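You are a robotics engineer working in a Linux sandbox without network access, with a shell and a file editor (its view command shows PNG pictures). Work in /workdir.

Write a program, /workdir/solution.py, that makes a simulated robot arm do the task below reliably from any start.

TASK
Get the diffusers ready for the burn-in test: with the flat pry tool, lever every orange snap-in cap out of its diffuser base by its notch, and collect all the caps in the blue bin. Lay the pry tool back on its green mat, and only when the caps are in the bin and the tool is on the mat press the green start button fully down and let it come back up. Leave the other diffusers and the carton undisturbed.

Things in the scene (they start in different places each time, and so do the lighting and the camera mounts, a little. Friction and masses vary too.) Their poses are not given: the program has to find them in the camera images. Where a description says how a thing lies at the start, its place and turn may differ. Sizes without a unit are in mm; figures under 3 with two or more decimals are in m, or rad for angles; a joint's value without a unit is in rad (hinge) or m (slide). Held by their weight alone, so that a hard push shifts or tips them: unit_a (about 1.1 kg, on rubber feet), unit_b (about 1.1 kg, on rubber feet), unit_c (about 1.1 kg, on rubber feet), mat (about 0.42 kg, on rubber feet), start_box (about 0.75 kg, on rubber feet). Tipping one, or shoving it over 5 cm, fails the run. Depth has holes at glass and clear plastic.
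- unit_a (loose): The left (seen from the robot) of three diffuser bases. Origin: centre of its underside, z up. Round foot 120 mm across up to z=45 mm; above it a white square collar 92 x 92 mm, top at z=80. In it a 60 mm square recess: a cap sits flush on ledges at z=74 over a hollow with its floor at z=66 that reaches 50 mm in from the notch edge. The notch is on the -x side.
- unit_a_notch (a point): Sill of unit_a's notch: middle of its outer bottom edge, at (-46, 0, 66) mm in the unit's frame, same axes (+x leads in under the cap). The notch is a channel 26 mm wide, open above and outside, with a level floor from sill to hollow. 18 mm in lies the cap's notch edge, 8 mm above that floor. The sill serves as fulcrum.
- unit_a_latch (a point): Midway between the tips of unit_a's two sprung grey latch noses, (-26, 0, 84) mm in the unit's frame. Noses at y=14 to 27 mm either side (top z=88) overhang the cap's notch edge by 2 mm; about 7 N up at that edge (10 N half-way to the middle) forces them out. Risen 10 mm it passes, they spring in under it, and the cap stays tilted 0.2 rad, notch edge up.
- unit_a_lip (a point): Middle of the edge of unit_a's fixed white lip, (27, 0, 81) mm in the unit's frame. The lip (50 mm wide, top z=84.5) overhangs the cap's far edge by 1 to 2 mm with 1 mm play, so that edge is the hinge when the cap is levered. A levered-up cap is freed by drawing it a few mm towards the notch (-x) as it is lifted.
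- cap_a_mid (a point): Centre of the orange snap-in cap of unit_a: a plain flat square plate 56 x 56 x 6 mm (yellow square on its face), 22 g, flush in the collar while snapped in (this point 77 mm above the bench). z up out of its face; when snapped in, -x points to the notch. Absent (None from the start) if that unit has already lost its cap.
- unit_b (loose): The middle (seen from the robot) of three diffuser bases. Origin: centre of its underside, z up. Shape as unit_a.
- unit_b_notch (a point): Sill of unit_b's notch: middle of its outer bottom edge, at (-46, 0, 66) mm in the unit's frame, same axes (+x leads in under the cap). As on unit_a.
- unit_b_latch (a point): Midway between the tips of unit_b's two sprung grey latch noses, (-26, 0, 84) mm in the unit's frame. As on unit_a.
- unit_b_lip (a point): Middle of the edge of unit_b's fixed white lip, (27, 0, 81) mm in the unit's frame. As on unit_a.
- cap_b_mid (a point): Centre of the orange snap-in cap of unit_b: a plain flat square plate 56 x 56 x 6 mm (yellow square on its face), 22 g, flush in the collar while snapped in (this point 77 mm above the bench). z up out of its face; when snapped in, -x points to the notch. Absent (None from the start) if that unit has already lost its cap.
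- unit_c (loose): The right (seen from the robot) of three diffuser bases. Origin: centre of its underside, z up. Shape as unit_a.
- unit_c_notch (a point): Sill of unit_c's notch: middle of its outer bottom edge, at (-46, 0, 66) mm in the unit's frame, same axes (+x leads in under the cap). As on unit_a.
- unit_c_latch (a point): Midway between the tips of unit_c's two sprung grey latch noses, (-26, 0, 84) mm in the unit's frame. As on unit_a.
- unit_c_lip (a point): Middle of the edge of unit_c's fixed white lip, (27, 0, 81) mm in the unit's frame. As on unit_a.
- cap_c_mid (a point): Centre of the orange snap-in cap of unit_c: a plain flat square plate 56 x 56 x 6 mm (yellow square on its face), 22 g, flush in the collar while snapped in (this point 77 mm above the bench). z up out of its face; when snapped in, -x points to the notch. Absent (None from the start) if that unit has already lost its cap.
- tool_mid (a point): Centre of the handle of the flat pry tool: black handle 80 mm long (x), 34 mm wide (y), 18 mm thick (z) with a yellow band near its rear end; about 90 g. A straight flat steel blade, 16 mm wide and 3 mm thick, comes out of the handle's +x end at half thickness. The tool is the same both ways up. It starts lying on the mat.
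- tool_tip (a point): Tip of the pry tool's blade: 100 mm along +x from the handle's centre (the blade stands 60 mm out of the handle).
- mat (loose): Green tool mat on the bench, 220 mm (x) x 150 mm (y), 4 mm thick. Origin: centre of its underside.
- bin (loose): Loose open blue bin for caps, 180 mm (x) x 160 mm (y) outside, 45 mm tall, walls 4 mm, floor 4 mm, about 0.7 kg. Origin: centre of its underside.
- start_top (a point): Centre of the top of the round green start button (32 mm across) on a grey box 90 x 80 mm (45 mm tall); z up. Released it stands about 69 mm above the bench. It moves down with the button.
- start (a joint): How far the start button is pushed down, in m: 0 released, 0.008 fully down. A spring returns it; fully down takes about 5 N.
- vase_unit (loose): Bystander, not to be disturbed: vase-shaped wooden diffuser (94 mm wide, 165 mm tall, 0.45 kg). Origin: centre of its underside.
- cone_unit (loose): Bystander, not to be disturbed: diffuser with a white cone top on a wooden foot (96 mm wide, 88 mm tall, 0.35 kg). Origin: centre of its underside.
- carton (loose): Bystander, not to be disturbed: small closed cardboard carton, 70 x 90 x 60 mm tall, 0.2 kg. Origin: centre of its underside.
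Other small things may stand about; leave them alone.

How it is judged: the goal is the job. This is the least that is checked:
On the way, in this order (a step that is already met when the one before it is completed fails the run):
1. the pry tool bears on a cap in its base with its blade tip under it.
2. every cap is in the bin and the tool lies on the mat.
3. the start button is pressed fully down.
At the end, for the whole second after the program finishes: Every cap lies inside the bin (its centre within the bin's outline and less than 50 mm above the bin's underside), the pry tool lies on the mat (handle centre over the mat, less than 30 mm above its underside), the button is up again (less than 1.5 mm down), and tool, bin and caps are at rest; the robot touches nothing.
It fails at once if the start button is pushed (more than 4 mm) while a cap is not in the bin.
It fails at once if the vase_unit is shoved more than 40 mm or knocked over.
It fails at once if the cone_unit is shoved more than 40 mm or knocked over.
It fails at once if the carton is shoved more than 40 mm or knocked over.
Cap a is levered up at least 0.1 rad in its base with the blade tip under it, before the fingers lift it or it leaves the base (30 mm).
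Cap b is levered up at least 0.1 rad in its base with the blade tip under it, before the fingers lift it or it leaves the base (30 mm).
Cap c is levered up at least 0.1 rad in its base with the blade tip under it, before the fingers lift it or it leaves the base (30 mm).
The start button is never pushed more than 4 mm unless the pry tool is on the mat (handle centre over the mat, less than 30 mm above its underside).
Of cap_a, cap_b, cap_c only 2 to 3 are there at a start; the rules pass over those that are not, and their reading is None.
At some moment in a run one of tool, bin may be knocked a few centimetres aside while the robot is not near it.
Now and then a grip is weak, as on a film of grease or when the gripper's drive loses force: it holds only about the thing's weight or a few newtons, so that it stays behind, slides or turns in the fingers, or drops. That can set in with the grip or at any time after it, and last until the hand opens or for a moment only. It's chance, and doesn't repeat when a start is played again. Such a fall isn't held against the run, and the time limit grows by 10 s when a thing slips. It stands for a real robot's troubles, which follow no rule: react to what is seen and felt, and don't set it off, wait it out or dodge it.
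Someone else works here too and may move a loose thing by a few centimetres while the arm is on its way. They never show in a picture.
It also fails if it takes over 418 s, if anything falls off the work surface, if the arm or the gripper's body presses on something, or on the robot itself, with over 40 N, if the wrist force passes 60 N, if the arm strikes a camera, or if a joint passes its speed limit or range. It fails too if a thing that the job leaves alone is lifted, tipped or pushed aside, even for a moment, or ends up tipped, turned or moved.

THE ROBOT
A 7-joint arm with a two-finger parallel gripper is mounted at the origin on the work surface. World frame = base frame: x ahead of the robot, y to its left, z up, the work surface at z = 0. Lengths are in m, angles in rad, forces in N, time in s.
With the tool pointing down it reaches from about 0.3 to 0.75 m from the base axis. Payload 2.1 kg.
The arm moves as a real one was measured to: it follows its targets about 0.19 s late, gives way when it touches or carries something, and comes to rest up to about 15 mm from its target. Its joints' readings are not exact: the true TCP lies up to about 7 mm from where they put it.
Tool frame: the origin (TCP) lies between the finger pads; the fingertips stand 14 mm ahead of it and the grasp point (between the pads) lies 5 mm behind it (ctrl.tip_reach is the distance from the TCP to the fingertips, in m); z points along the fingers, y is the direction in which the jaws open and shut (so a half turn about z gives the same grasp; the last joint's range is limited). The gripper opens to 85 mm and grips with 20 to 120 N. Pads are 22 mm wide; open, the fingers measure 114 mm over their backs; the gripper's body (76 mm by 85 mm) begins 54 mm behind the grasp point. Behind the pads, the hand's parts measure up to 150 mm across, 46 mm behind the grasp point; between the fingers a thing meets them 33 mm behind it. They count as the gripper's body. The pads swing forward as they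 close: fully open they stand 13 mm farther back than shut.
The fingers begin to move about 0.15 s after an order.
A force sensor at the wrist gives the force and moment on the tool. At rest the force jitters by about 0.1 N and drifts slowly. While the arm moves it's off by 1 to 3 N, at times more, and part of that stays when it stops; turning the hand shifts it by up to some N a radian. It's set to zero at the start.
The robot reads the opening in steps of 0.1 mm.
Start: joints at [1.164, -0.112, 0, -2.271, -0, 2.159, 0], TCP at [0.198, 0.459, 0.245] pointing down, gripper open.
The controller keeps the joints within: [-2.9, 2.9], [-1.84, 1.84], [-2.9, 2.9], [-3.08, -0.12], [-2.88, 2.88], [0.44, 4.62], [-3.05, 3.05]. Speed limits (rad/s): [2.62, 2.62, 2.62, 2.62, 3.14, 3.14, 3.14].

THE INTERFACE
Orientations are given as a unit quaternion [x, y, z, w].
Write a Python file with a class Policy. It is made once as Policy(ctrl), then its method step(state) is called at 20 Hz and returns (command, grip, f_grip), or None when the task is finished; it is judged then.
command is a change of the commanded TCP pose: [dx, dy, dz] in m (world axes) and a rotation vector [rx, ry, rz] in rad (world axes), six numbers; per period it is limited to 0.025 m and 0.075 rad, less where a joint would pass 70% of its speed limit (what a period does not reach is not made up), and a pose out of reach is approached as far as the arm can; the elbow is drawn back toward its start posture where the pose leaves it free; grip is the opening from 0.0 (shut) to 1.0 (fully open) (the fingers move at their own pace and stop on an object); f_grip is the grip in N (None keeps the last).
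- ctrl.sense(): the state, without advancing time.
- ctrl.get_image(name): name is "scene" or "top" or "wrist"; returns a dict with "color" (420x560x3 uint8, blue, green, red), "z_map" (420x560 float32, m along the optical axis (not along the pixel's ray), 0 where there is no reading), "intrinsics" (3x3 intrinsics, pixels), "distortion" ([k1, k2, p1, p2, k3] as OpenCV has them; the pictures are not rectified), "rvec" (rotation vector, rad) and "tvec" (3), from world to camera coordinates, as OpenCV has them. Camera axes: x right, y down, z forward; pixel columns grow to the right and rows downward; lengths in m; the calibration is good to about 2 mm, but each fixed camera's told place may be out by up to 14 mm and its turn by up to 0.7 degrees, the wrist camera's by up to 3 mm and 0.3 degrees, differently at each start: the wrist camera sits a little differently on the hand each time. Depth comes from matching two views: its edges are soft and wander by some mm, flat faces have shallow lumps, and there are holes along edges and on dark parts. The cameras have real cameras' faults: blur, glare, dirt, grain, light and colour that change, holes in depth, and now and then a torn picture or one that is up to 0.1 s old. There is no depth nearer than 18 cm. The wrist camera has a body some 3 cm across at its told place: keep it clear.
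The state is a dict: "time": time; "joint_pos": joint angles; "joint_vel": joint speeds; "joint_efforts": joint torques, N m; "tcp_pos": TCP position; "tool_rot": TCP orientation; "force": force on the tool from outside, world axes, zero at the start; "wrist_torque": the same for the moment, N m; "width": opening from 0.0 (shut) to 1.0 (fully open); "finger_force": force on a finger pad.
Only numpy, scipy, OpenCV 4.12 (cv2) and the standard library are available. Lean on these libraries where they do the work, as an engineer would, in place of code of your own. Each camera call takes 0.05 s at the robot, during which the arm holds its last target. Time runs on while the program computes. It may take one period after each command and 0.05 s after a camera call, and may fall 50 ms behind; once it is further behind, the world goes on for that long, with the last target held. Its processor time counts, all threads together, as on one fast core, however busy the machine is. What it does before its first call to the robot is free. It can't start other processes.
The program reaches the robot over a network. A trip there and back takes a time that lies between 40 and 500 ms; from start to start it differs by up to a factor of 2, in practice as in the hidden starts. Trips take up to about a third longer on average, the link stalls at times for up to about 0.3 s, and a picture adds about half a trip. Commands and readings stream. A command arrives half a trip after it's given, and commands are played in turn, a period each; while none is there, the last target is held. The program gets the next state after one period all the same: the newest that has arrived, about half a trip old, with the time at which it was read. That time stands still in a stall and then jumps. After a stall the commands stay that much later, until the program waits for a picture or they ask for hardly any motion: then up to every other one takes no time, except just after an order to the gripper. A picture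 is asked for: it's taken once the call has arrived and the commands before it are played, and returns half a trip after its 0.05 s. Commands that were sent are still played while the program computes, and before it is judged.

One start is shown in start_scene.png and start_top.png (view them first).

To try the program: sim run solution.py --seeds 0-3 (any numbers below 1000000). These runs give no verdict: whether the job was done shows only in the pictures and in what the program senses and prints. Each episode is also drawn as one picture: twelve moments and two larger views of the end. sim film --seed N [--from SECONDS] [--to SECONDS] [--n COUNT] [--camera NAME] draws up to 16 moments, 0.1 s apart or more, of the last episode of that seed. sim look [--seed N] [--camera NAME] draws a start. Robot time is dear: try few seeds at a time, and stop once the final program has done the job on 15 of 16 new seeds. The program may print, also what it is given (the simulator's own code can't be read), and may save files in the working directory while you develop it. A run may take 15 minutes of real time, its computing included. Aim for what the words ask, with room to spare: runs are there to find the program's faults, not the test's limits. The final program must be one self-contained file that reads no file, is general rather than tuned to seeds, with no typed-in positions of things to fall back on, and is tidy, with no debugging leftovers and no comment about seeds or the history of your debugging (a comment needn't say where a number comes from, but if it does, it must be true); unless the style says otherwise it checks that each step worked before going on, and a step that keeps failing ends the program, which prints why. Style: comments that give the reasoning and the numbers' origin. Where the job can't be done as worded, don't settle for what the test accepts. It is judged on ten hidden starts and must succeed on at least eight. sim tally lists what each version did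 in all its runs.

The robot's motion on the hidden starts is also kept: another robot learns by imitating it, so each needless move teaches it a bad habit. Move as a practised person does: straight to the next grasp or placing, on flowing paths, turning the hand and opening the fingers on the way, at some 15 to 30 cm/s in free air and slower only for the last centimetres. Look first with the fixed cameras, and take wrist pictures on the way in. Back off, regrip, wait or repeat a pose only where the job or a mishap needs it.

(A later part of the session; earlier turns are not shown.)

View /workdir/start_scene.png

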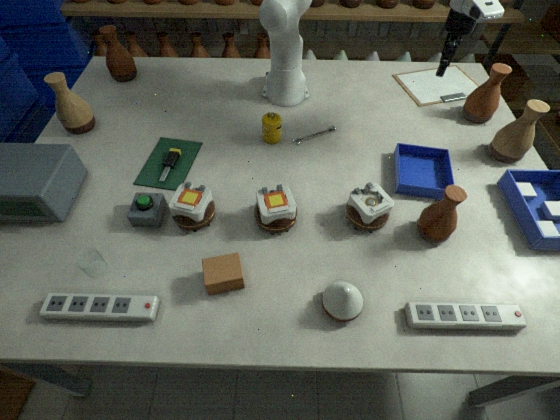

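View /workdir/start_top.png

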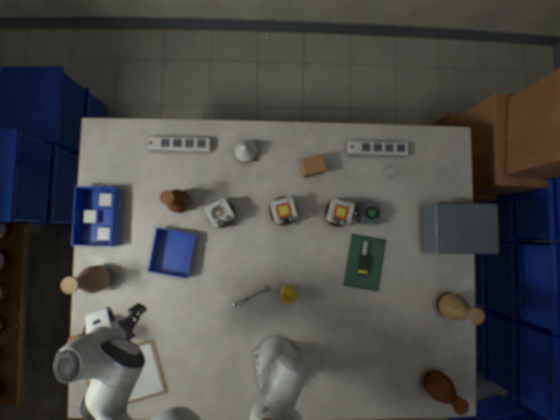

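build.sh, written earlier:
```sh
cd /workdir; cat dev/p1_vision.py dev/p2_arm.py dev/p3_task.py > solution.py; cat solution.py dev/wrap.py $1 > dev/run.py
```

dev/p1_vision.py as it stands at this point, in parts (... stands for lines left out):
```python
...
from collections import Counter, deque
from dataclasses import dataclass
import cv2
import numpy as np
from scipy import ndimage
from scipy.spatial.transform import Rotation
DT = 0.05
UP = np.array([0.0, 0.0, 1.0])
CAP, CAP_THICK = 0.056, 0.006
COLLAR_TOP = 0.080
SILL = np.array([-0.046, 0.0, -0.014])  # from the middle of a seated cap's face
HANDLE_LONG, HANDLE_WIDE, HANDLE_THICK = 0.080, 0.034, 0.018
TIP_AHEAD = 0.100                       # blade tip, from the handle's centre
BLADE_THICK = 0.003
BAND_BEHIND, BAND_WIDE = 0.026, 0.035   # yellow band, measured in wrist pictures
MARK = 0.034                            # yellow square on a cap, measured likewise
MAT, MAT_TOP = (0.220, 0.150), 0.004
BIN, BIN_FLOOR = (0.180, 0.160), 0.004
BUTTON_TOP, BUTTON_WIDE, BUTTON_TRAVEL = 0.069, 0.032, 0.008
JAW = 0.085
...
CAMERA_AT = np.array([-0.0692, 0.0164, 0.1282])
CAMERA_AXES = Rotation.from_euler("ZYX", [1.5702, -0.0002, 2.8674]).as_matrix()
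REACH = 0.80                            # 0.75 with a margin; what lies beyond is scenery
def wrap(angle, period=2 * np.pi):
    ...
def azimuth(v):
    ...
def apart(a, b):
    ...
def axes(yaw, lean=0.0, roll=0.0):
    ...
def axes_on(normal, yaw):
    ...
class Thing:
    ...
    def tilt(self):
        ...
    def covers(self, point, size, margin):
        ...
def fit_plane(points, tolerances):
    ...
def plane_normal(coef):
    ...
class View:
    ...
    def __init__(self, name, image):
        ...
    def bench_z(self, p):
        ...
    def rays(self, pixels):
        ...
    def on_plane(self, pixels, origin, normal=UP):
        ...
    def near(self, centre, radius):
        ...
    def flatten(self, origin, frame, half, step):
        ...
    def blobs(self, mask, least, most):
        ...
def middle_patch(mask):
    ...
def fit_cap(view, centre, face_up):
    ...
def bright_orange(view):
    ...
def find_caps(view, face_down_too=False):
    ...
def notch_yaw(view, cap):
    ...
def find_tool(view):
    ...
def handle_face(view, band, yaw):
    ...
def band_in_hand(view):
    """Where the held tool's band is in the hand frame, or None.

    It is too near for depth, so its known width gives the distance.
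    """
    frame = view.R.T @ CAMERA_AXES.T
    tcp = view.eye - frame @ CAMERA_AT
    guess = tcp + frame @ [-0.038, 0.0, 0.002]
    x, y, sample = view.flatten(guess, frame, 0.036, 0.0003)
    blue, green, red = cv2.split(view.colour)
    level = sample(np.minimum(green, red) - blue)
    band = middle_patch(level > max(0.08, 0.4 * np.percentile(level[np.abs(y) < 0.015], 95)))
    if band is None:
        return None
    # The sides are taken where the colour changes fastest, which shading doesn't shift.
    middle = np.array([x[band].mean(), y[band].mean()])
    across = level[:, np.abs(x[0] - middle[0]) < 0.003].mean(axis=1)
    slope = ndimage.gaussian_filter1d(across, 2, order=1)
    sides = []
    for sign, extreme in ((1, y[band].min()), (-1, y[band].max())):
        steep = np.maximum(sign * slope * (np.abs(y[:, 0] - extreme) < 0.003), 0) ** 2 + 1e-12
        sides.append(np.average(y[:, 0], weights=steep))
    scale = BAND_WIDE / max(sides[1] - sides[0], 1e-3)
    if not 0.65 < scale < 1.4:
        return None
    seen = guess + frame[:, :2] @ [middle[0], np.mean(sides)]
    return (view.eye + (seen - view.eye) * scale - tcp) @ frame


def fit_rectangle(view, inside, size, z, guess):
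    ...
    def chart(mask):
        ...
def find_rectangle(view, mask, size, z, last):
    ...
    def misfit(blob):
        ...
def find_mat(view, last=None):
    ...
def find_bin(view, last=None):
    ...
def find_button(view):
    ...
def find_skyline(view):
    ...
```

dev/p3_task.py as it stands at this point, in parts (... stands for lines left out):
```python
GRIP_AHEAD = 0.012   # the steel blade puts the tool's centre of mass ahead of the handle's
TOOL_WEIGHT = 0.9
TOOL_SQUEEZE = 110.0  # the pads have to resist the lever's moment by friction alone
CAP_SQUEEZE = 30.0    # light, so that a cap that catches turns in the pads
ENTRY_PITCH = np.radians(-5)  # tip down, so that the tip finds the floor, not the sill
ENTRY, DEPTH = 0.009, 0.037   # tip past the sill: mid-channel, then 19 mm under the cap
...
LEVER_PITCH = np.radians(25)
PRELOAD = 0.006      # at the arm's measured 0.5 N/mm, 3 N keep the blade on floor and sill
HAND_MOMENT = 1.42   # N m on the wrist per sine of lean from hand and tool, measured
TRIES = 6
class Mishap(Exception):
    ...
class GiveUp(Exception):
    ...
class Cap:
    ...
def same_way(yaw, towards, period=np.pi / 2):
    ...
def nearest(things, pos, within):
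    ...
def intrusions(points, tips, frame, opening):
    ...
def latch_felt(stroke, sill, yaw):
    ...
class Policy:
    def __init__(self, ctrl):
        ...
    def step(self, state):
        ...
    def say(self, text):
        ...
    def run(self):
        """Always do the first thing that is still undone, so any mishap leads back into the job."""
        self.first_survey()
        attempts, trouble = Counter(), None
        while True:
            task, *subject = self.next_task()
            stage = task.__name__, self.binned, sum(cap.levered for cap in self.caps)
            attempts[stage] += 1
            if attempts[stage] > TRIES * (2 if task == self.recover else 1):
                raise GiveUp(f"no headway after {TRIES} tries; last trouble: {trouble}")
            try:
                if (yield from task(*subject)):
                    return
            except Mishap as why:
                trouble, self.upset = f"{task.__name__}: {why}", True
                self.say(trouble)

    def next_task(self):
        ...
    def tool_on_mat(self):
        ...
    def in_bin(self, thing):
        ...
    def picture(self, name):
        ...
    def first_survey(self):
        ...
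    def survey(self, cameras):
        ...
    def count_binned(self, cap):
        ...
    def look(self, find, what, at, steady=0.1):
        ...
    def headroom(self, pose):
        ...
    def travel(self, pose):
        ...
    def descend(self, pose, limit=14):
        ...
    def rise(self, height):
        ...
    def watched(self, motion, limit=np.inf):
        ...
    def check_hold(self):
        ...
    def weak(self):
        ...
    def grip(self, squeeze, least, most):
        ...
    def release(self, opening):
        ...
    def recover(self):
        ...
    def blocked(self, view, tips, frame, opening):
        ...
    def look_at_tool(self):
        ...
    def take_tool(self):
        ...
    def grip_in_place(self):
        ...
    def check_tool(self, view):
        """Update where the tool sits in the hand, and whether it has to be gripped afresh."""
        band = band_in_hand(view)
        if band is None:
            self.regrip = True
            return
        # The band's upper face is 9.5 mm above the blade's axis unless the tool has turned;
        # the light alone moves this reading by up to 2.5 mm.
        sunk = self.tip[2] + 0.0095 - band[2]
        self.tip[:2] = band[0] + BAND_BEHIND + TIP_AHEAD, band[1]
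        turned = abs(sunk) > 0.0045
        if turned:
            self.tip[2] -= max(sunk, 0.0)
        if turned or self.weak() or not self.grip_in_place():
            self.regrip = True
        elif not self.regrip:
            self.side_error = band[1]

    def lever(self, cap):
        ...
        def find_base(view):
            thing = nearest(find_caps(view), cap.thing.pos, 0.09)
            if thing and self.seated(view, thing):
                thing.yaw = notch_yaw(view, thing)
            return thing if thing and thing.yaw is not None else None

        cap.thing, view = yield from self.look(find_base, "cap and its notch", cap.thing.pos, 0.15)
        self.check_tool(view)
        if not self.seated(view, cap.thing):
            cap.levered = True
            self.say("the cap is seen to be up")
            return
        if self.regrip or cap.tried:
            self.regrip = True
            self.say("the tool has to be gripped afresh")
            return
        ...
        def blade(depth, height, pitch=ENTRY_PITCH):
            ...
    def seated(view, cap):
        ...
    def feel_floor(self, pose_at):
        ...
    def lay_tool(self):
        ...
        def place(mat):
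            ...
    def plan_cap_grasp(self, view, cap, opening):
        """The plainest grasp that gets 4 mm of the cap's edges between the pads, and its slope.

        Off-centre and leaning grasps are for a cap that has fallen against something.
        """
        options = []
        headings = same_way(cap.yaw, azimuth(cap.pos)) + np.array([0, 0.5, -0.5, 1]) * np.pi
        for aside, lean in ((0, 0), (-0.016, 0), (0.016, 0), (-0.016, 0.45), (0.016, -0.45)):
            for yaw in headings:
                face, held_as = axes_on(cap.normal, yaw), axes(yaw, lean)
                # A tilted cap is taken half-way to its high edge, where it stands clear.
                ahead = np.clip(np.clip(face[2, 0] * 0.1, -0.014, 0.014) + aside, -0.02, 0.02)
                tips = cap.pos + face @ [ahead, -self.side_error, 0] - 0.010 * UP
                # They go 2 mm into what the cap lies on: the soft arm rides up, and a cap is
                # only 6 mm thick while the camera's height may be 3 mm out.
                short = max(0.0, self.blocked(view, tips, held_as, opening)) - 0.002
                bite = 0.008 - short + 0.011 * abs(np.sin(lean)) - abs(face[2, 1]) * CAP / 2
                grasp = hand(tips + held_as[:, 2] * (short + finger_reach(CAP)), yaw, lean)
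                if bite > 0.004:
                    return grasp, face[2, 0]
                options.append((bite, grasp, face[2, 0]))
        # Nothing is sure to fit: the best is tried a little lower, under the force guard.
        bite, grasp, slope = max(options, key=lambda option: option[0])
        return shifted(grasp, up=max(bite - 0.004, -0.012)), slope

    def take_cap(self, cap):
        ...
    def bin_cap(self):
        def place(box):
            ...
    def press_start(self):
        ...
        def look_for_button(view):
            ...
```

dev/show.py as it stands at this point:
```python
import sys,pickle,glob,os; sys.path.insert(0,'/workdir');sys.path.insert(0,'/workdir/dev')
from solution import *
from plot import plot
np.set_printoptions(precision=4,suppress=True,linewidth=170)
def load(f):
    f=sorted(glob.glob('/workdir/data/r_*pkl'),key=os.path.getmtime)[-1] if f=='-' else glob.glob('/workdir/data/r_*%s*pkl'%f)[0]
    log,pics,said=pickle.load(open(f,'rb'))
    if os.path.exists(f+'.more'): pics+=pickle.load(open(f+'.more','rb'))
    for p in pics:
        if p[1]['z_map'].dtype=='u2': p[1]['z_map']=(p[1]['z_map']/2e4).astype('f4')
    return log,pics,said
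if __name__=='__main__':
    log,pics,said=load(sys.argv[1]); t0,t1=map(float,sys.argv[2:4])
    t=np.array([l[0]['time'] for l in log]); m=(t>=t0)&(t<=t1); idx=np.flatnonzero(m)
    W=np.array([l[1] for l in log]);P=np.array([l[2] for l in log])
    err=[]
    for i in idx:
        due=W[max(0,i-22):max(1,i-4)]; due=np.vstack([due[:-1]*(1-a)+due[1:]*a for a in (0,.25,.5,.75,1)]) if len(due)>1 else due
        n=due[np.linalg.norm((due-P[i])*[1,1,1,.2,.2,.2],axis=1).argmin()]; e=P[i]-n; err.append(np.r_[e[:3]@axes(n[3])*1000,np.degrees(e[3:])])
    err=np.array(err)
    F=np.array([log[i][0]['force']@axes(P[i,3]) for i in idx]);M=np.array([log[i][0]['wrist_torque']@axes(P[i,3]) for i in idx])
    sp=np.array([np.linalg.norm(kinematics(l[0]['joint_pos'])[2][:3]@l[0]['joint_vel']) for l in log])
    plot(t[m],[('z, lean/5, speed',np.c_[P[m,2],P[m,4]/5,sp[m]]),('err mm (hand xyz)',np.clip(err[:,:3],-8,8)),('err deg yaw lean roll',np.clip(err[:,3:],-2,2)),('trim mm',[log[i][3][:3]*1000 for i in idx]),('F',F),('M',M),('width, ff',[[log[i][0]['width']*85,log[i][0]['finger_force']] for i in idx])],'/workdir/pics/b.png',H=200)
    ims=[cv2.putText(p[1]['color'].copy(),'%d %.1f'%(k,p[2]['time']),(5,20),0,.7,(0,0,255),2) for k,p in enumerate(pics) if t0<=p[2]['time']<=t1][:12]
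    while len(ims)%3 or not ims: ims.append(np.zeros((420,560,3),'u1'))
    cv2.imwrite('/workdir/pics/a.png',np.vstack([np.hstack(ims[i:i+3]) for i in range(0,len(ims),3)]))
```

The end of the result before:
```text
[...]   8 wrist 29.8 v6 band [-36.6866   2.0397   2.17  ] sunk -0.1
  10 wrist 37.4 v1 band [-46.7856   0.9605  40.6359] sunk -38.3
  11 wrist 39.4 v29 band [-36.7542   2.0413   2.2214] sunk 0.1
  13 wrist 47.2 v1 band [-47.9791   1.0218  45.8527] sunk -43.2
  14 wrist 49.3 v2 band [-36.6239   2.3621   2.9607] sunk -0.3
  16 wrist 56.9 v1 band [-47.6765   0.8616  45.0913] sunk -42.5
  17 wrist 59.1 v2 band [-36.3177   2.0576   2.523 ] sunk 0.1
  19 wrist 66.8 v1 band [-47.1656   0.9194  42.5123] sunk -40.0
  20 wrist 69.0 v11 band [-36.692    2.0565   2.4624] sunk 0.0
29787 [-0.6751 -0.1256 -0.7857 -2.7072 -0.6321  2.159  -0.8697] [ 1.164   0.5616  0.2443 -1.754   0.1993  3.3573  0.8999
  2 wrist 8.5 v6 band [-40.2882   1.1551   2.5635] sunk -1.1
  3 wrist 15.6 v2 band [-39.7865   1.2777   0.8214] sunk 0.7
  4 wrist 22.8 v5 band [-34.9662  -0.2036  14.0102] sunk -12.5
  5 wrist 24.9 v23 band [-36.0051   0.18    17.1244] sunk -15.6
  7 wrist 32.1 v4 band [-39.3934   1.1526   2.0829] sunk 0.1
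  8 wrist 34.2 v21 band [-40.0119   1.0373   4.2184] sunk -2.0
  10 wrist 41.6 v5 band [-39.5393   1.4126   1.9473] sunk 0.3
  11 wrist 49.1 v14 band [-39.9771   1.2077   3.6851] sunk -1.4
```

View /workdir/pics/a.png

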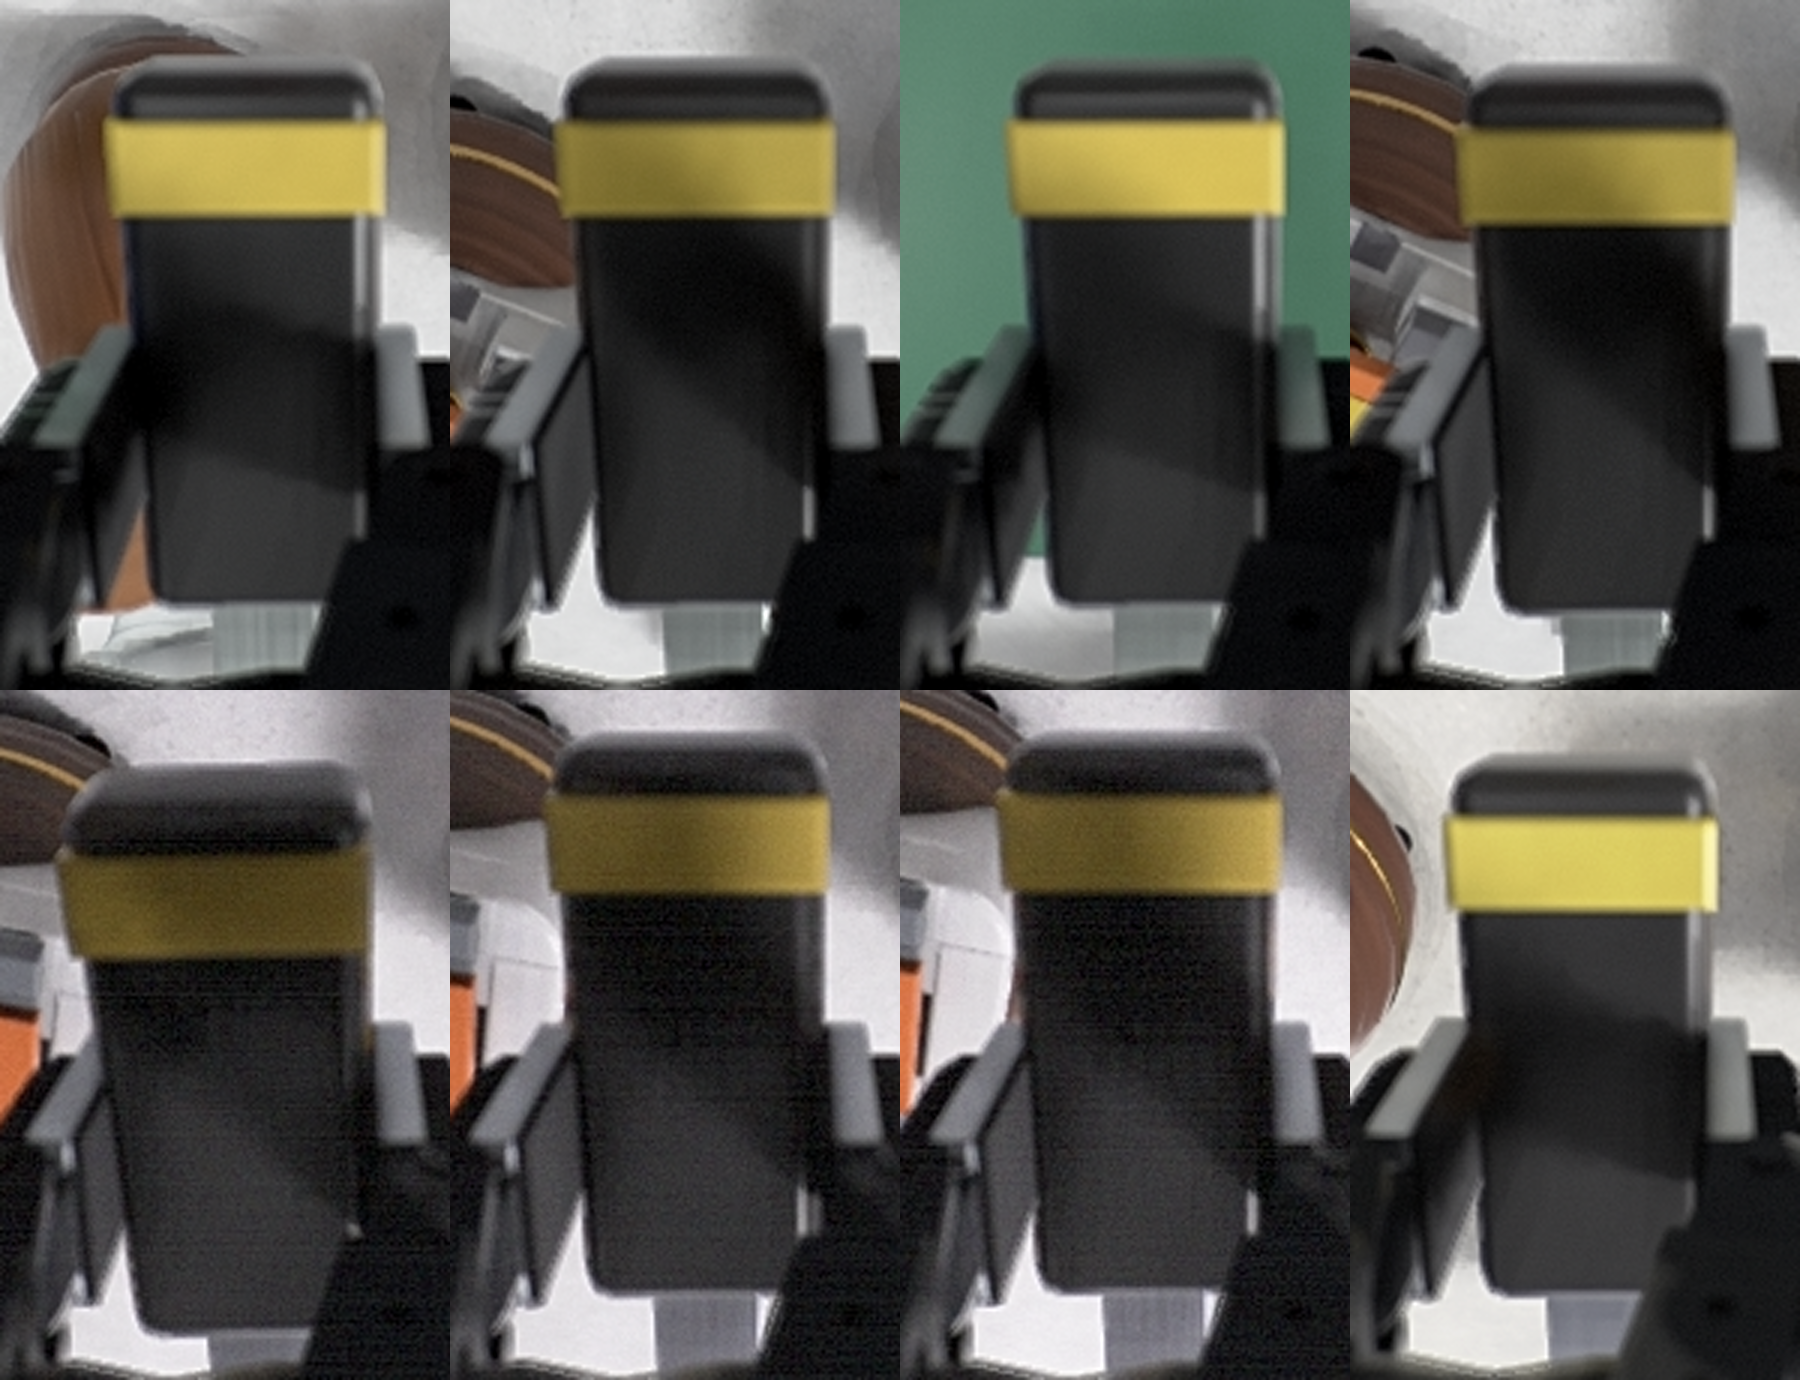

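```bash
cd /workdir; python3 - <<'E'
def rep(a,b):
    global s
    assert s.count(a)==1,(s.count(a),a); s=s.replace(a,b)
s=open('dev/p1_vision.py').read()
a=s.index("    band = middle_patch(level >");b=s.index("    scale = BAND_WIDE")
s=s[:a]+'''    # Opening with a 7 mm square drops a base's brass rim that may touch it in the picture.
    band = middle_patch(cv2.morphologyEx((sample(view.yellow | (blue < 0.5 * green)) > 0.5).astype(np.uint8),
                                         cv2.MORPH_OPEN, np.ones((23, 23))))
    if band is None:
        return None
    middle = x[band].mean()
    # The sides are taken where the colour changes fastest, which shading doesn't shift.
    across = np.median(level[:, np.abs(x[0] - middle) < 0.004], axis=1)
    slope = ndimage.gaussian_filter1d(across, 2, order=1)
    sides = []
    for sign, extreme in ((1, y[band].min()), (-1, y[band].max())):
        steep = np.maximum(sign * slope * (np.abs(y[:, 0] - extreme) < 0.003), 0) ** 2 + 1e-12
        sides.append(np.average(y[:, 0], weights=steep))
'''+s[b:]
rep("middle[0], np.mean(sides)","middle, np.mean(sides)")
rep("""    band = middle_patch(cv2.morphologyEx((sample(view.yellow | (blue < 0.5 * green)) > 0.5).astype(np.uint8),
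                                         cv2.MORPH_OPEN, np.ones((23, 23))))
""","""    yellow = (sample((view.hue > 37) & (view.hue < 75)) > 0.5) & (level > 0.1)
    band = middle_patch(cv2.morphologyEx(yellow.astype(np.uint8), cv2.MORPH_OPEN, np.ones((23, 23))))
""")
rep("0.65 < scale < 1.4","0.75 < scale < 1.25")
open('dev/p1_vision.py','w').write(s)
s=open('dev/p3_task.py').read()
rep("""        if band is None:
            self.regrip = True
            return
""","""        self.regrip |= self.weak()
        if band is None:
            return  # feeling for the notch's floor will still show a tool that has turned
""")
rep("if turned or self.weak() or not","if turned or not")
rep("""                bite = 0.008 - short + 0.011 * abs(np.sin(lean)) - abs(face[2, 1]) * CAP / 2
""","""                # A slope along the pads adds overlap at one end; one across them costs it.
                bite = 0.008 - short + 0.011 * abs(held_as[2, 0] - face[2, 0]) - abs(face[2, 1]) * CAP / 2
""")
rep('''            self.say("the tool has to be gripped afresh")
''','''            self.say("the tool has shifted or is held weakly, and is gripped afresh")
''')
rep('''raise GiveUp(f"no headway after {TRIES} tries; last trouble: {trouble}")''','''raise GiveUp(f"{task.__name__} has been tried {TRIES} times without getting further")''')
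rep("attempts, trouble = Counter(), None","attempts = Counter()")
rep('''                trouble, self.upset = f"{task.__name__}: {why}", True
                self.say(trouble)''','''                self.say(f"{task.__name__}: {why}")
                self.upset = True''')
open('dev/p3_task.py','w').write(s)
E
sh dev/build.sh dev/drops.py; cat > dev/t9.py <<'E'
from show import *
for f in sorted(glob.glob('data/r_*pkl'))[1:]:
    log,pics,said=load(f[7:-4]);o=[]
    for n,im,st,i in pics:
        l=log[max(0,min(i,len(log))-1)]
        if n=='wrist' and l[7] is not None:
            b=band_in_hand(View(n,im));o.append('None' if b is None else '%.1f/%.1f/%.1f'%(b[0]*1000,b[1]*1000,1000*(l[7][2]+.0095-b[2])))
    print(f[-9:-4],*o)
E
python3 dev/t9.py; python3 dev/show.py 29787 28 93
```

View /workdir/pics/b.png

```text
_8055 -37.6/0.5/-1.3 -37.2/0.5/-0.0 -37.7/0.6/-1.4
_8054 -37.4/0.3/-0.6 -37.0/0.4/0.6 -37.6/0.4/-1.8
_8049 -37.7/-1.5/0.2 -37.2/-1.8/2.2 -37.6/-1.6/0.5
_8051 -36.6/0.7/2.4 -36.5/0.7/2.4 -36.4/0.8/2.5 -36.7/0.6/1.2
13689 -40.1/-0.3/0.7 -39.5/-0.8/7.2 -39.9/-0.8/5.6 -39.2/-0.5/2.0 -39.6/-0.3/-0.1
13686 -37.1/1.2/0.1 -37.1/1.2/-0.2 -36.8/1.0/1.0 -37.5/1.4/-2.0
13687 -40.9/1.6/-0.8 -40.9/1.5/-0.7 -41.0/1.6/-1.3 -41.4/1.6/-2.6
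13690 -37.5/-0.6/-1.5 -37.5/-0.3/-1.8 -37.0/-0.6/6.3 -37.0/-0.3/5.8 -36.5/-0.4/-0.4 -35.9/-0.4/1.8 -35.6/-0.7/3.1 -36.5/-0.2/-0.3
20388 -37.2/1.0/1.3 -41.3/2.1/2.3 -36.6/1.2/3.7 -36.3/1.3/4.2 -36.8/1.2/2.5
20389 -37.2/0.0/-0.9 -37.2/0.0/-1.0 None None -36.1/-0.3/2.3 -37.2/0.5/-1.6
20386 -38.7/-1.5/3.8 -38.8/-1.1/3.2 -40.2/-0.5/2.9 -38.9/-1.3/3.5 -39.5/-1.2/1.2
29785 -37.4/1.8/-0.9 -37.5/1.8/-1.6 -37.7/2.0/-2.0 -36.4/1.9/0.5 -36.7/2.0/-0.1 -36.4/1.9/0.8 -36.7/2.0/0.2 -36.3/2.1/0.5 -36.6/2.4/-0.3 -36.1/1.9/0.8 -36.4/2.1/0.1 -36.4/1.9/0.6 -36.7/2.1/-0.0
29788 -38.7/-1.5/3.9 -38.6/-1.6/2.1 -38.5/-1.3/3.1 -39.0/-1.2/0.9
29781 -36.4/1.4/1.3 None None -36.5/1.7/1.9 -36.5/1.6/2.1 -36.4/1.5/2.3 -36.4/1.6/2.2 -37.1/1.7/0.1
29787 -40.3/1.2/-1.2 -39.8/1.3/0.8 -34.9/-0.2/-12.5 -36.1/0.1/-15.6 -39.3/1.2/0.1 -40.0/1.0/-2.0 -39.4/1.4/0.4 -40.0/1.2/-1.4
```

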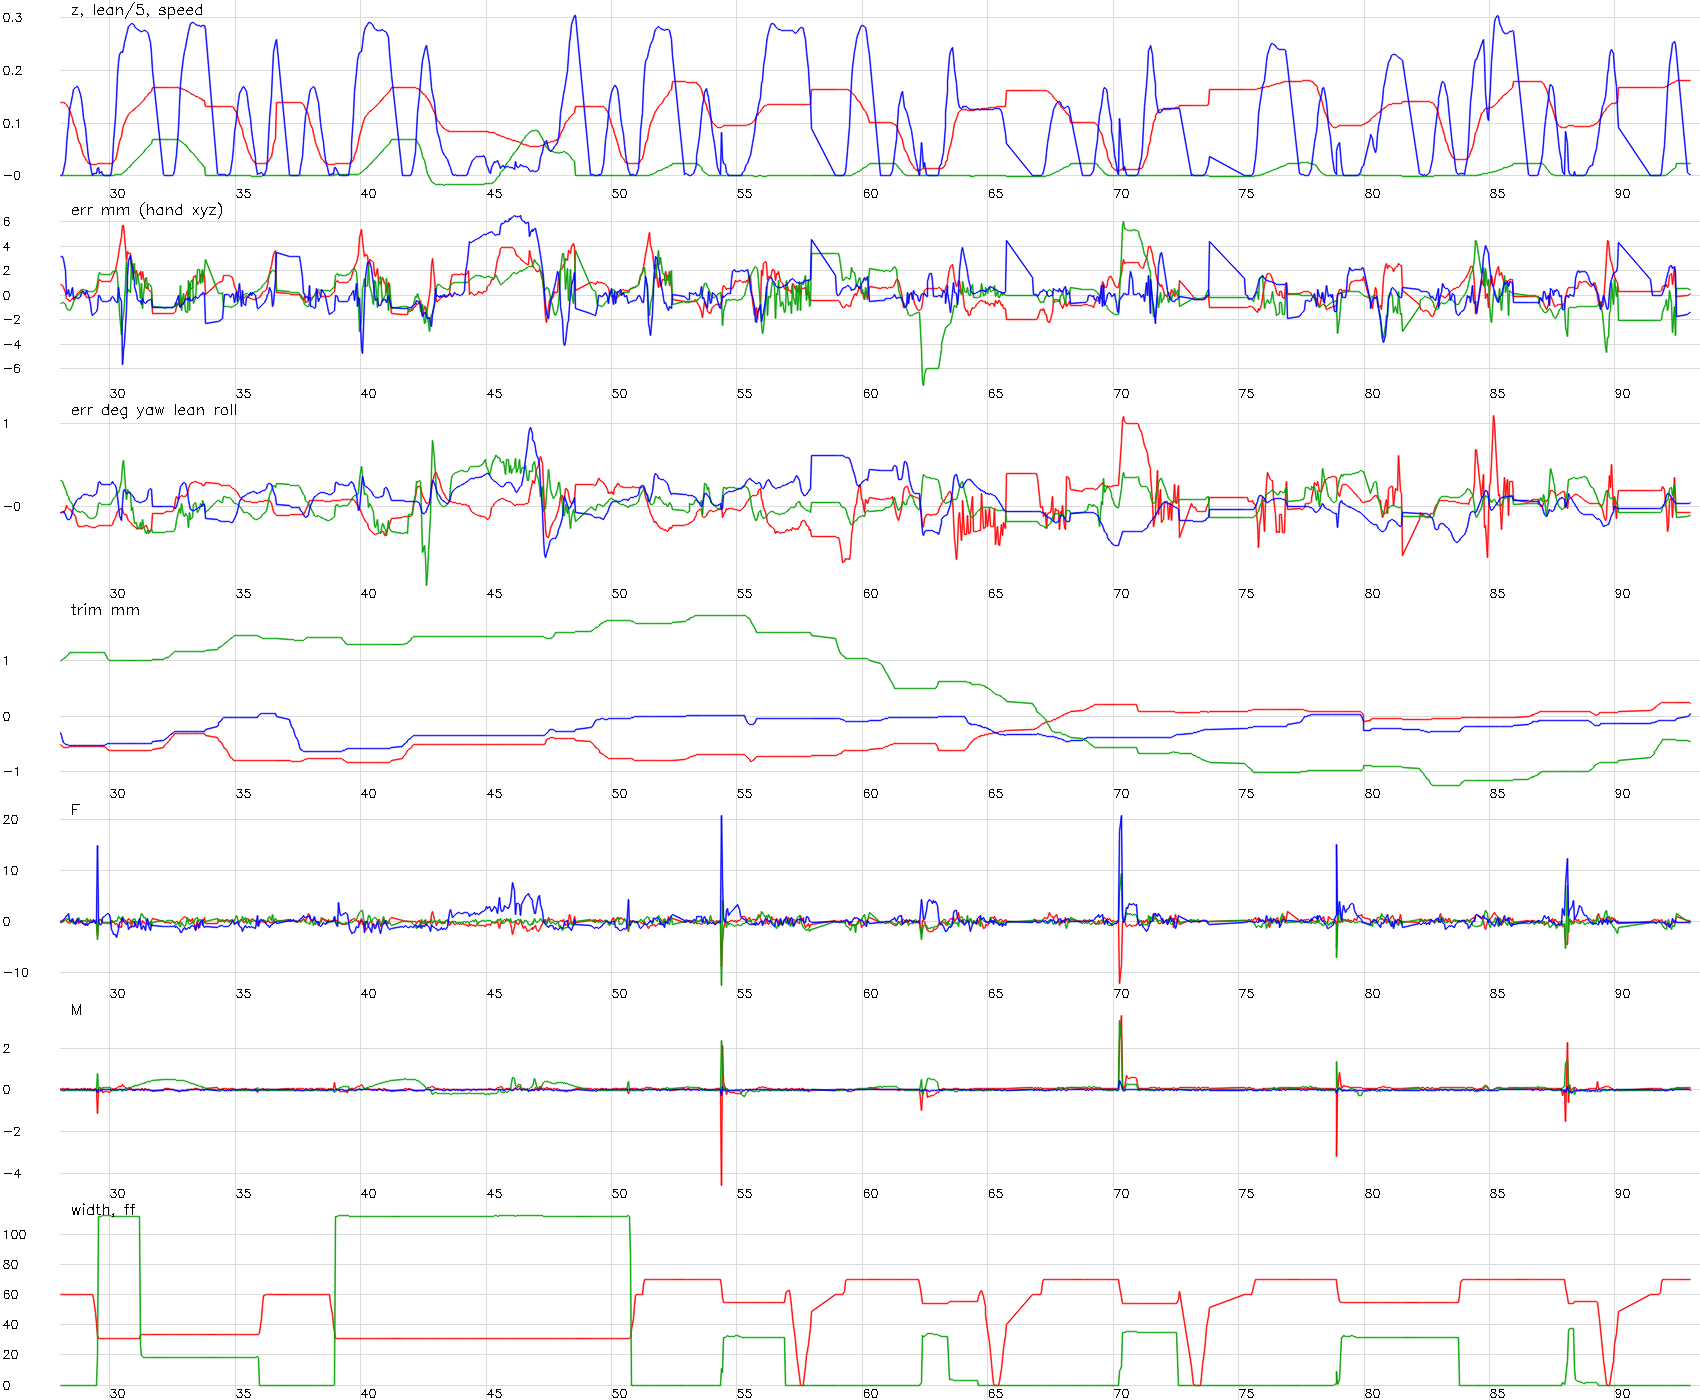

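```bash
cd /workdir && sh dev/build.sh && cat dev/p1_vision.py
```

```bash
cd /workdir && cat dev/p2_arm.py
```

```bash
cd /workdir && sed -n 1,330p dev/p3_task.py
```

```bash
cd /workdir && sed -n 331,800p dev/p3_task.py
```

```text
"""Lever the caps out of the diffusers, bin them, lay the tool back, press start.

The fixed cameras say roughly where things are; a wrist picture on the way in says exactly.
All caps are levered with one grip of the tool, since a levered cap stays up on its latch.

Lengths are in m, angles in rad, forces in N. Sizes come from the task sheet unless they are
marked as measured. A pose is [x, y, z, yaw, lean, roll] of the hand frame, which sits at the
TCP with x pointing away from the wrist camera (along the blade), y to the left and z up out
of the fingers. A positive lean raises x.
"""
from collections import Counter, deque
from dataclasses import dataclass

import cv2
import numpy as np
from scipy import ndimage
from scipy.spatial.transform import Rotation

DT = 0.05
UP = np.array([0.0, 0.0, 1.0])

CAP, CAP_THICK = 0.056, 0.006
COLLAR_TOP = 0.080
SILL = np.array([-0.046, 0.0, -0.014])  # from the middle of a seated cap's face
HANDLE_LONG, HANDLE_WIDE, HANDLE_THICK = 0.080, 0.034, 0.018
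TIP_AHEAD = 0.100                       # blade tip, from the handle's centre
BLADE_THICK = 0.003
BAND_BEHIND, BAND_WIDE = 0.026, 0.035   # yellow band, measured in wrist pictures
MARK = 0.034                            # yellow square on a cap, measured likewise
MAT, MAT_TOP = (0.220, 0.150), 0.004
BIN, BIN_FLOOR = (0.180, 0.160), 0.004
BUTTON_TOP, BUTTON_WIDE, BUTTON_TRAVEL = 0.069, 0.032, 0.008
JAW = 0.085
# The wrist camera's told mount in the hand frame, read off its pose with the arm at rest.
CAMERA_AT = np.array([-0.0692, 0.0164, 0.1282])
CAMERA_AXES = Rotation.from_euler("ZYX", [1.5702, -0.0002, 2.8674]).as_matrix()
REACH = 0.80                            # 0.75 with a margin; what lies beyond is scenery


def wrap(angle, period=2 * np.pi):
    return (angle + period / 2) % period - period / 2


def azimuth(v):
    return np.arctan2(v[1], v[0])


def apart(a, b):
    """Distance as seen from above."""
    return np.hypot(a[0] - b[0], a[1] - b[1])


def axes(yaw, lean=0.0, roll=0.0):
    return Rotation.from_euler("ZYX", [yaw, -lean, roll]).as_matrix()


def axes_on(normal, yaw):
    """Axes lying in a plane, with x heading along yaw."""
    x = np.cross([-np.sin(yaw), np.cos(yaw), 0.0], normal)
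    x /= np.linalg.norm(x)
    return np.column_stack([x, np.cross(normal, x), normal])


@dataclass
class Thing:
    pos: np.ndarray  # middle of its upper face
    yaw: float = 0.0
    normal: np.ndarray = None

    @property
    def tilt(self):
        return 0.0 if self.normal is None else float(np.arccos(min(self.normal[2], 1.0)))

    def covers(self, point, size, margin):
        """Whether a point lies over this rectangle, at least margin in from its edges."""
        local = (point - self.pos) @ axes(self.yaw)
        return bool(np.all(np.abs(local[:2]) < np.array(size) / 2 - margin))


# ------------------------------------------------------------------------------- seeing

def fit_plane(points, tolerances):
    """(a, b, c) of z = a x + b y + c, refitted on the points within each tolerance in turn."""
    design = np.column_stack([points[:, :2], np.ones(len(points))]).astype(float)
    coef = np.array([0.0, 0.0, np.median(points[:, 2])])
    for tolerance in tolerances:
        keep = np.abs(design @ coef - points[:, 2]) < tolerance
        if keep.sum() >= 10:
            coef = np.linalg.lstsq(design[keep], points[keep, 2], rcond=None)[0]
    return coef


def plane_normal(coef):
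    normal = np.array([-coef[0], -coef[1], 1.0])
    return normal / np.linalg.norm(normal)


class View:
    """One picture as world points, heights above the bench and colour classes."""

    ray_cache = {}

    def __init__(self, name, image):
        self.fixed = name != "wrist"
        self.K = np.asarray(image["intrinsics"], float)
        self.distortion = np.asarray(image["distortion"], float)
        self.R = Rotation.from_rotvec(np.ravel(image["rvec"])).as_matrix()
        self.eye = -self.R.T @ np.ravel(image["tvec"])
        depth = image["z_map"]
        if name not in self.ray_cache:
            pixels = np.indices(depth.shape, np.float32)[::-1].reshape(2, -1).T
            self.ray_cache[name] = self.rays(pixels).reshape(*depth.shape, 3).astype(np.float32)
        local = self.ray_cache[name] * np.where(depth > 0, depth, np.nan)[..., None]
        colour = cv2.GaussianBlur(image["color"], (0, 0), 0.7).astype(np.float32)

        # The bench is the reference for both height and white balance.
        sample = local[::6, ::6].reshape(-1, 3) @ self.R + self.eye
        shades = colour[::6, ::6].reshape(-1, 3)
        on_bench = ((np.abs(sample[:, 2]) < 0.04) & (np.hypot(*sample[:, :2].T) < 0.9)
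                    & (shades.min(1) > 0.65 * shades.max(1)))
        self.bench, grey = np.zeros(3), np.full(3, 160.0)
        if on_bench.sum() > 100:
            self.bench = fit_plane(sample[on_bench], (0.02, 0.008, 0.004))
            grey = np.median(shades[on_bench], axis=0)
        if self.fixed:
            # Levelling the bench removes the told pose's tilt and height error. The wrist
            # camera is left as told: its view shares the arm's errors, so they cancel.
            normal = plane_normal(self.bench)
            self.R = self.R @ Rotation.align_vectors([UP], [normal])[0].as_matrix().T
            self.eye[2] = (self.eye[2] - self.bench_z(self.eye)) * normal[2]
            self.bench = np.zeros(3)
        self.points = cv2.transform(local, np.column_stack([self.R.T, self.eye]))
        self.height = self.points[..., 2] - self.bench_z(self.points)
        self.colour = colour / grey.astype(np.float32)

        # Hues in degrees, measured: orange 17-22 (wood too), yellow 42-57, greens 120-160,
        # blue 220-230. Glare adds white: it takes saturation down to 0.1-0.3 but leaves the
        # mat's excess of green at 0.1 or more, against 0.03 at most on the bench.
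        hue, sat, value = cv2.split(cv2.cvtColor(self.colour, cv2.COLOR_BGR2HSV))
        self.hue, self.sat, self.value = hue, sat, value
        self.yellow = (hue > 37) & (hue < 75) & (sat > 0.18) & (value > 0.4)
        self.orange = ((hue < 34) | (hue > 350)) & (sat > 0.18) & (value > 0.3)
        self.greenness = self.colour @ np.float32([-1 / 3, 1, -2 / 3])
        self.green = (hue > 95) & (hue < 180) & (self.greenness > np.minimum(0.055, 0.15 * value))
        self.blue = (hue > 200) & (hue < 255) & ((sat > 0.28) | (sat * value > 0.18))

    def bench_z(self, p):
        return self.bench[0] * p[..., 0] + self.bench[1] * p[..., 1] + self.bench[2]

    def rays(self, pixels):
        flat = cv2.undistortPoints(np.asarray(pixels, float).reshape(-1, 1, 2), self.K,
                                   self.distortion)[:, 0]
        return np.column_stack([flat, np.ones(len(flat))])

    def on_plane(self, pixels, origin, normal=UP):
        rays = self.rays(pixels) @ self.R
        return self.eye + rays * ((origin - self.eye) @ normal / (rays @ normal))[:, None]

    def near(self, centre, radius):
        """The world points within a radius, as seen from above."""
        p = self.points
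        return p[(p[..., 0] - centre[0]) ** 2 + (p[..., 1] - centre[1]) ** 2 < radius ** 2]

    def flatten(self, origin, frame, half, step):
        """A grid (x, y) on a plane, and a function that resamples any image layer onto it."""
        line = np.arange(-half, half + step / 2, step)
        x, y = np.meshgrid(line, line)
        # Projecting a coarse grid and interpolating is exact enough and much quicker.
        knots = np.linspace(line[0], line[-1], 17)
        world = origin + np.stack(np.meshgrid(knots, knots), -1).reshape(-1, 2) @ frame[:, :2].T
        pixels = cv2.projectPoints((world - self.eye) @ self.R.T, np.zeros(3), np.zeros(3),
                                   self.K, self.distortion)[0].reshape(17, 17, 2)
        index = (np.array([y, x]) - line[0]) / (knots[1] - knots[0])
        u, v = (ndimage.map_coordinates(pixels[..., k], index, np.float32, 1, "nearest")
                for k in (0, 1))
        return x, y, lambda layer: cv2.remap(layer.astype(np.float32), u, v, cv2.INTER_LINEAR)

    def blobs(self, mask, least, most):
        """(centre, world points) of the patches of a mask whose area in m^2 is in a range."""
        count, labels, stats, centres = cv2.connectedComponentsWithStats(mask.astype(np.uint8))
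        for k in np.flatnonzero(stats[1:count, cv2.CC_STAT_AREA] >= 12) + 1:
            u, v, w, h, pixels = stats[k]
            points = self.points[v:v + h, u:u + w][labels[v:v + h, u:u + w] == k]
            points = points[np.isfinite(points[:, 2])]
            if len(points) < 5:
                continue
            level = np.median(points, axis=0).astype(float)
            centre, du, dv = self.on_plane(centres[k] + [[0, 0], [1, 0], [0, 1]], level)
            area = pixels * np.linalg.norm(np.cross(du - centre, dv - centre))
            if least < area < most and np.hypot(*centre[:2]) < REACH and centre[2] > -0.02:
                yield centre, points


def middle_patch(mask):
    """The connected part of a mask that covers most of its middle."""
    labels, _ = ndimage.label(mask)
    n = len(mask)
    middle = labels[n * 3 // 8:n * 5 // 8, n * 3 // 8:n * 5 // 8]
    if not middle.any():
        return None
    return ndimage.binary_fill_holes(labels == np.bincount(middle[middle > 0]).argmax())


def fit_cap(view, centre, face_up):
    """A cap's pose from its yellow square or, face down, from its outline. None if it isn't one.

    Depth gives the plane, colour the place within it: depth edges wander, colour edges don't.
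    """
    normal = UP
    if not view.fixed:
        points = view.near(centre, 0.022)
        if len(points) < 100:
            return None
        coef = fit_plane(points, (0.02, 0.003, 0.0015))
        normal = plane_normal(coef)
        centre = np.r_[centre[:2], coef @ [centre[0], centre[1], 1]]
    frame = axes_on(normal, 0.0)
    x, y, sample = view.flatten(centre, frame, 0.045, 0.001 if view.fixed else 0.0005)
    side = MARK if face_up else CAP
    shape = middle_patch(sample(view.yellow if face_up else bright_orange(view)) > 0.5)
    if shape is None:
        return None
    # The fourth moment of a square points along its diagonal.
    z = x + 1j * y
    middle = z[shape].mean()
    turn = np.angle(-((z[shape] - middle) ** 4).sum()) / 4
    z = (z - middle) * np.exp(-1j * turn)
    out = np.maximum(np.abs(z.real), np.abs(z.imag))
    ideal = out < side / 2
    if (shape & ideal).sum() < (0.6 if view.fixed else 0.82) * (shape | ideal).sum():
        return None
    if face_up and sample(view.orange)[(out > 0.020) & (out < 0.025)].mean() < 0.4:
        return None
    return Thing(centre + frame[:, :2] @ [middle.real, middle.imag],
                 azimuth(frame[:, :2] @ [np.cos(turn), np.sin(turn)]), normal)


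def bright_orange(view):
    return view.orange & (view.sat > 0.5) & (view.value > 0.55) & (view.hue < 27)


def find_caps(view, face_down_too=False):
    caps = [fit_cap(view, centre, True) for centre, _ in view.blobs(view.yellow, 5e-4, 22e-4)]
    caps = [cap for cap in caps if cap]
    if face_down_too:
        for centre, points in view.blobs(bright_orange(view), 18e-4, 48e-4):
            # The wood has a cap's hue, but no wooden part is this small, square and thin.
            thin = np.ptp(np.percentile(points[:, 2], [10, 90])) < 0.025
            if thin and all(apart(centre, cap.pos) > 0.03 for cap in caps):
                caps += filter(None, [fit_cap(view, centre, False)])
    return caps


def notch_yaw(view, cap):
    """The heading that leads in through the notch of a cap's base, or None without a base.

    On the notch side the latches stand 22 mm above the channel between them.
    """
    points = view.near(cap.pos, 0.055) - cap.pos
    steps = {}
    for yaw in cap.yaw + np.arange(4) * np.pi / 2:
        x, y, z = (points @ axes(yaw)).T
        edge = (x > -0.043) & (x < -0.031)
        channel, latches = z[edge & (np.abs(y) < 0.008)], z[edge & (np.abs(np.abs(y) - 0.021) < 0.005)]
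        if min(len(channel), len(latches)) >= 8:
            steps[yaw] = np.median(latches) - np.median(channel)
    best = max(steps, key=steps.get, default=None)
    return best if best is not None and steps[best] > 0.012 else None


def find_tool(view):
    """The handle: a yellow band with a black bar on one side of it. None if it isn't seen."""
    best, best_score = None, 0.3
    neutral = (view.sat < 0.45) & ~view.green
    for band, _ in view.blobs(view.yellow, 1.2e-4, 11e-4):
        x, y, sample = view.flatten(band, np.eye(3), 0.075, 0.002)
        yellow = sample(view.yellow & (view.sat * view.value > 0.2))
        radius = np.hypot(x, y)
        if yellow[radius < 0.005].mean() < 0.5:
            continue  # too thin: a brass rim
        if yellow[radius < 0.016].mean() > 0.85 or sample(bright_orange(view))[radius < 0.025].mean() > 0.15:
            continue  # a cap's square, or what the hand leaves to be seen of one
        # The band's blue channel shows how much glare brightens the black beside it.
        glare = np.median(sample(view.colour[..., 0])[radius < 0.005])
        dark = sample(neutral & (view.value < max(0.52, glare)))
        for yaw in np.radians(np.arange(0, 360, 4)):
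            along = x * np.cos(yaw) + y * np.sin(yaw)
            across = np.abs(y * np.cos(yaw) - x * np.sin(yaw))
            bar = (along > 0.012) & (along < 0.062)
            score = (dark[bar & (across < 0.016)].mean()
                     - dark[bar & (across > 0.018) & (across < 0.034)].mean())
            if score > best_score and dark[bar & (along < 0.03) & (across < 0.007)].mean() > 0.6:
                best, best_score = (band, yaw), score
    if best is None:
        return None
    band, yaw = best
    normal = UP
    if not view.fixed:
        yaw, normal = handle_face(view, band, yaw)
    if normal[2] < 0.7:
        return None
    return Thing(band + axes_on(normal, yaw)[:, 0] * BAND_BEHIND, yaw, normal)


def handle_face(view, band, yaw):
    """Exact heading and the normal of the handle's upper face, where depth shows enough of it."""
    points = view.near(band, 0.075)
    x, y, z = ((points - band) @ axes(yaw)).T
    core = (x > -0.008) & (x < 0.060) & (np.abs(y) < 0.007)
    if core.sum() < 100 or np.ptp(x[core]) < 0.04:
        return yaw, UP
    rise = z - np.polyval(np.polyfit(x[core], z[core], 1), x)
    face = (np.abs(rise) < 0.004) & (x > -0.015) & (x < 0.068) & (np.abs(y) < 0.024)
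    if face.sum() < 100:
        return yaw, UP
    ends = [y[face & (np.abs(x - at) < 0.008)] for at in (0.0, 0.050)]
    if min(map(len, ends)) > 150:
        rear, front = (np.percentile(end, [3, 97]).mean() for end in ends)
        yaw += np.clip((front - rear) / 0.050, -0.06, 0.06)
    return yaw, plane_normal(fit_plane(points[face], (0.05, 0.003, 0.002)))


def band_in_hand(view):
    """Where the held tool's band is in the hand frame, or None.

    It is too near for depth, so its known width gives the distance.
    """
    frame = view.R.T @ CAMERA_AXES.T
    tcp = view.eye - frame @ CAMERA_AT
    guess = tcp + frame @ [-0.038, 0.0, 0.002]
    x, y, sample = view.flatten(guess, frame, 0.036, 0.0003)
    blue, green, red = cv2.split(view.colour)
    level = sample(np.minimum(green, red) - blue)
    # Opening with a 7 mm square drops a base's brass rim that may touch it in the picture.
    yellow = (sample((view.hue > 37) & (view.hue < 75)) > 0.5) & (level > 0.1)
    band = middle_patch(cv2.morphologyEx(yellow.astype(np.uint8), cv2.MORPH_OPEN, np.ones((23, 23))))
    if band is None:
        return None
    middle = x[band].mean()
    # The sides are taken where the colour changes fastest, which shading doesn't shift.
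    across = np.median(level[:, np.abs(x[0] - middle) < 0.004], axis=1)
    slope = ndimage.gaussian_filter1d(across, 2, order=1)
    sides = []
    for sign, extreme in ((1, y[band].min()), (-1, y[band].max())):
        steep = np.maximum(sign * slope * (np.abs(y[:, 0] - extreme) < 0.003), 0) ** 2 + 1e-12
        sides.append(np.average(y[:, 0], weights=steep))
    scale = BAND_WIDE / max(sides[1] - sides[0], 1e-3)
    if not 0.75 < scale < 1.25:
        return None
    seen = guess + frame[:, :2] @ [middle, np.mean(sides)]
    return (view.eye + (seen - view.eye) * scale - tcp) @ frame


def fit_rectangle(view, inside, size, z, guess):
    """The rectangle that covers most of a colour and least bare bench, with any walls on its edge.

    What the hand hides counts for nothing, so two edges in view are enough.
    """
    cell, n = 0.004, 121

    def chart(mask):
        index = np.round((view.points[mask][:, :2] - guess[:2]) / cell + n // 2)
        index = index[((index >= 0) & (index < n)).all(axis=1)].astype(int)
        cells = np.zeros((n, n), np.float32)
        cells[index[:, 1], index[:, 0]] = 1
        return cells

    covered = cv2.morphologyEx(chart(inside), cv2.MORPH_CLOSE, np.ones((3, 3)))
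    bare = chart((view.height < 0.012) & (view.sat < 0.14) & (view.value > 0.4))
    votes, walls = covered - bare * (1 - covered), chart(inside & (view.height > 0.025))
    outer = tuple(int(side / cell) | 1 for side in size)
    inner = tuple(side - 4 for side in outer)
    best, best_score = None, 0.45 if view.fixed else 0.12
    for degrees in range(0, 180, 3):
        turn = cv2.getRotationMatrix2D((n // 2, n // 2), degrees, 1)
        score = (cv2.boxFilter(cv2.warpAffine(votes, turn, (n, n)), -1, outer, borderType=0)
                 - cv2.boxFilter(cv2.warpAffine(walls, turn, (n, n)), -1, inner, borderType=0))
        _, top, _, at = cv2.minMaxLoc(score)
        if top > best_score:
            yaw = np.radians(degrees)
            centre = np.r_[guess[:2], z] + axes(yaw)[:, :2] @ (np.array(at) - n // 2) * cell
            best, best_score = Thing(centre + UP * view.bench_z(centre), yaw), top
    return best


def find_rectangle(view, mask, size, z, last):
    """The mat or the bin: near where it last was, else the patch of most nearly its size."""
    if last is not None:
        return fit_rectangle(view, mask, size, z, last.pos)

    def misfit(blob):
        sides = cv2.minAreaRect(np.ascontiguousarray(blob[1][:, :2]))[1]
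        return np.abs(np.sort(sides) - np.sort(size)).sum()

    area = size[0] * size[1]
    blob = min(view.blobs(mask, 0.3 * area, 2 * area), key=misfit, default=None)
    return blob and fit_rectangle(view, mask, size, z, blob[0])


def find_mat(view, last=None):
    return find_rectangle(view, view.green & (view.height < 0.02), MAT, MAT_TOP, last)


def find_bin(view, last=None):
    return find_rectangle(view, view.blue & (view.height < 0.06), BIN, BIN_FLOOR, last)


def find_button(view):
    """The green disc at the button's height."""
    raised = view.green & (view.greenness > 0.09) & (np.abs(view.height - BUTTON_TOP) < 0.02)
    raised = cv2.morphologyEx(raised.astype(np.uint8), cv2.MORPH_OPEN, np.ones((3, 3)))
    for centre, points in view.blobs(raised, 4e-4, 20e-4):
        if np.ptp(points[:, :2], axis=0).max() > 2 * BUTTON_WIDE:
            continue
        if view.fixed:
            return Thing(np.r_[centre[:2], BUTTON_TOP])
        top = points[points[:, 2] > np.percentile(points[:, 2], 80) - 0.002]
        middle, _ = cv2.minEnclosingCircle(np.ascontiguousarray(top[:, :2]) * 1000)
        return Thing(np.r_[np.array(middle) / 1000, np.median(top[:, 2])])
    return None


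def find_skyline(view):
    """Points on whatever stands on the bench; anything over 0.2 m or near the origin is the robot."""
    solid = cv2.erode(((view.height > 0.03) & (view.height < 0.2)).astype(np.uint8), np.ones((3, 3)))
    points = view.points[::2, ::2][solid[::2, ::2] > 0]
    radius = np.hypot(*points[:, :2].T)
    return points[(radius > 0.18) & (radius < 0.95)]
```

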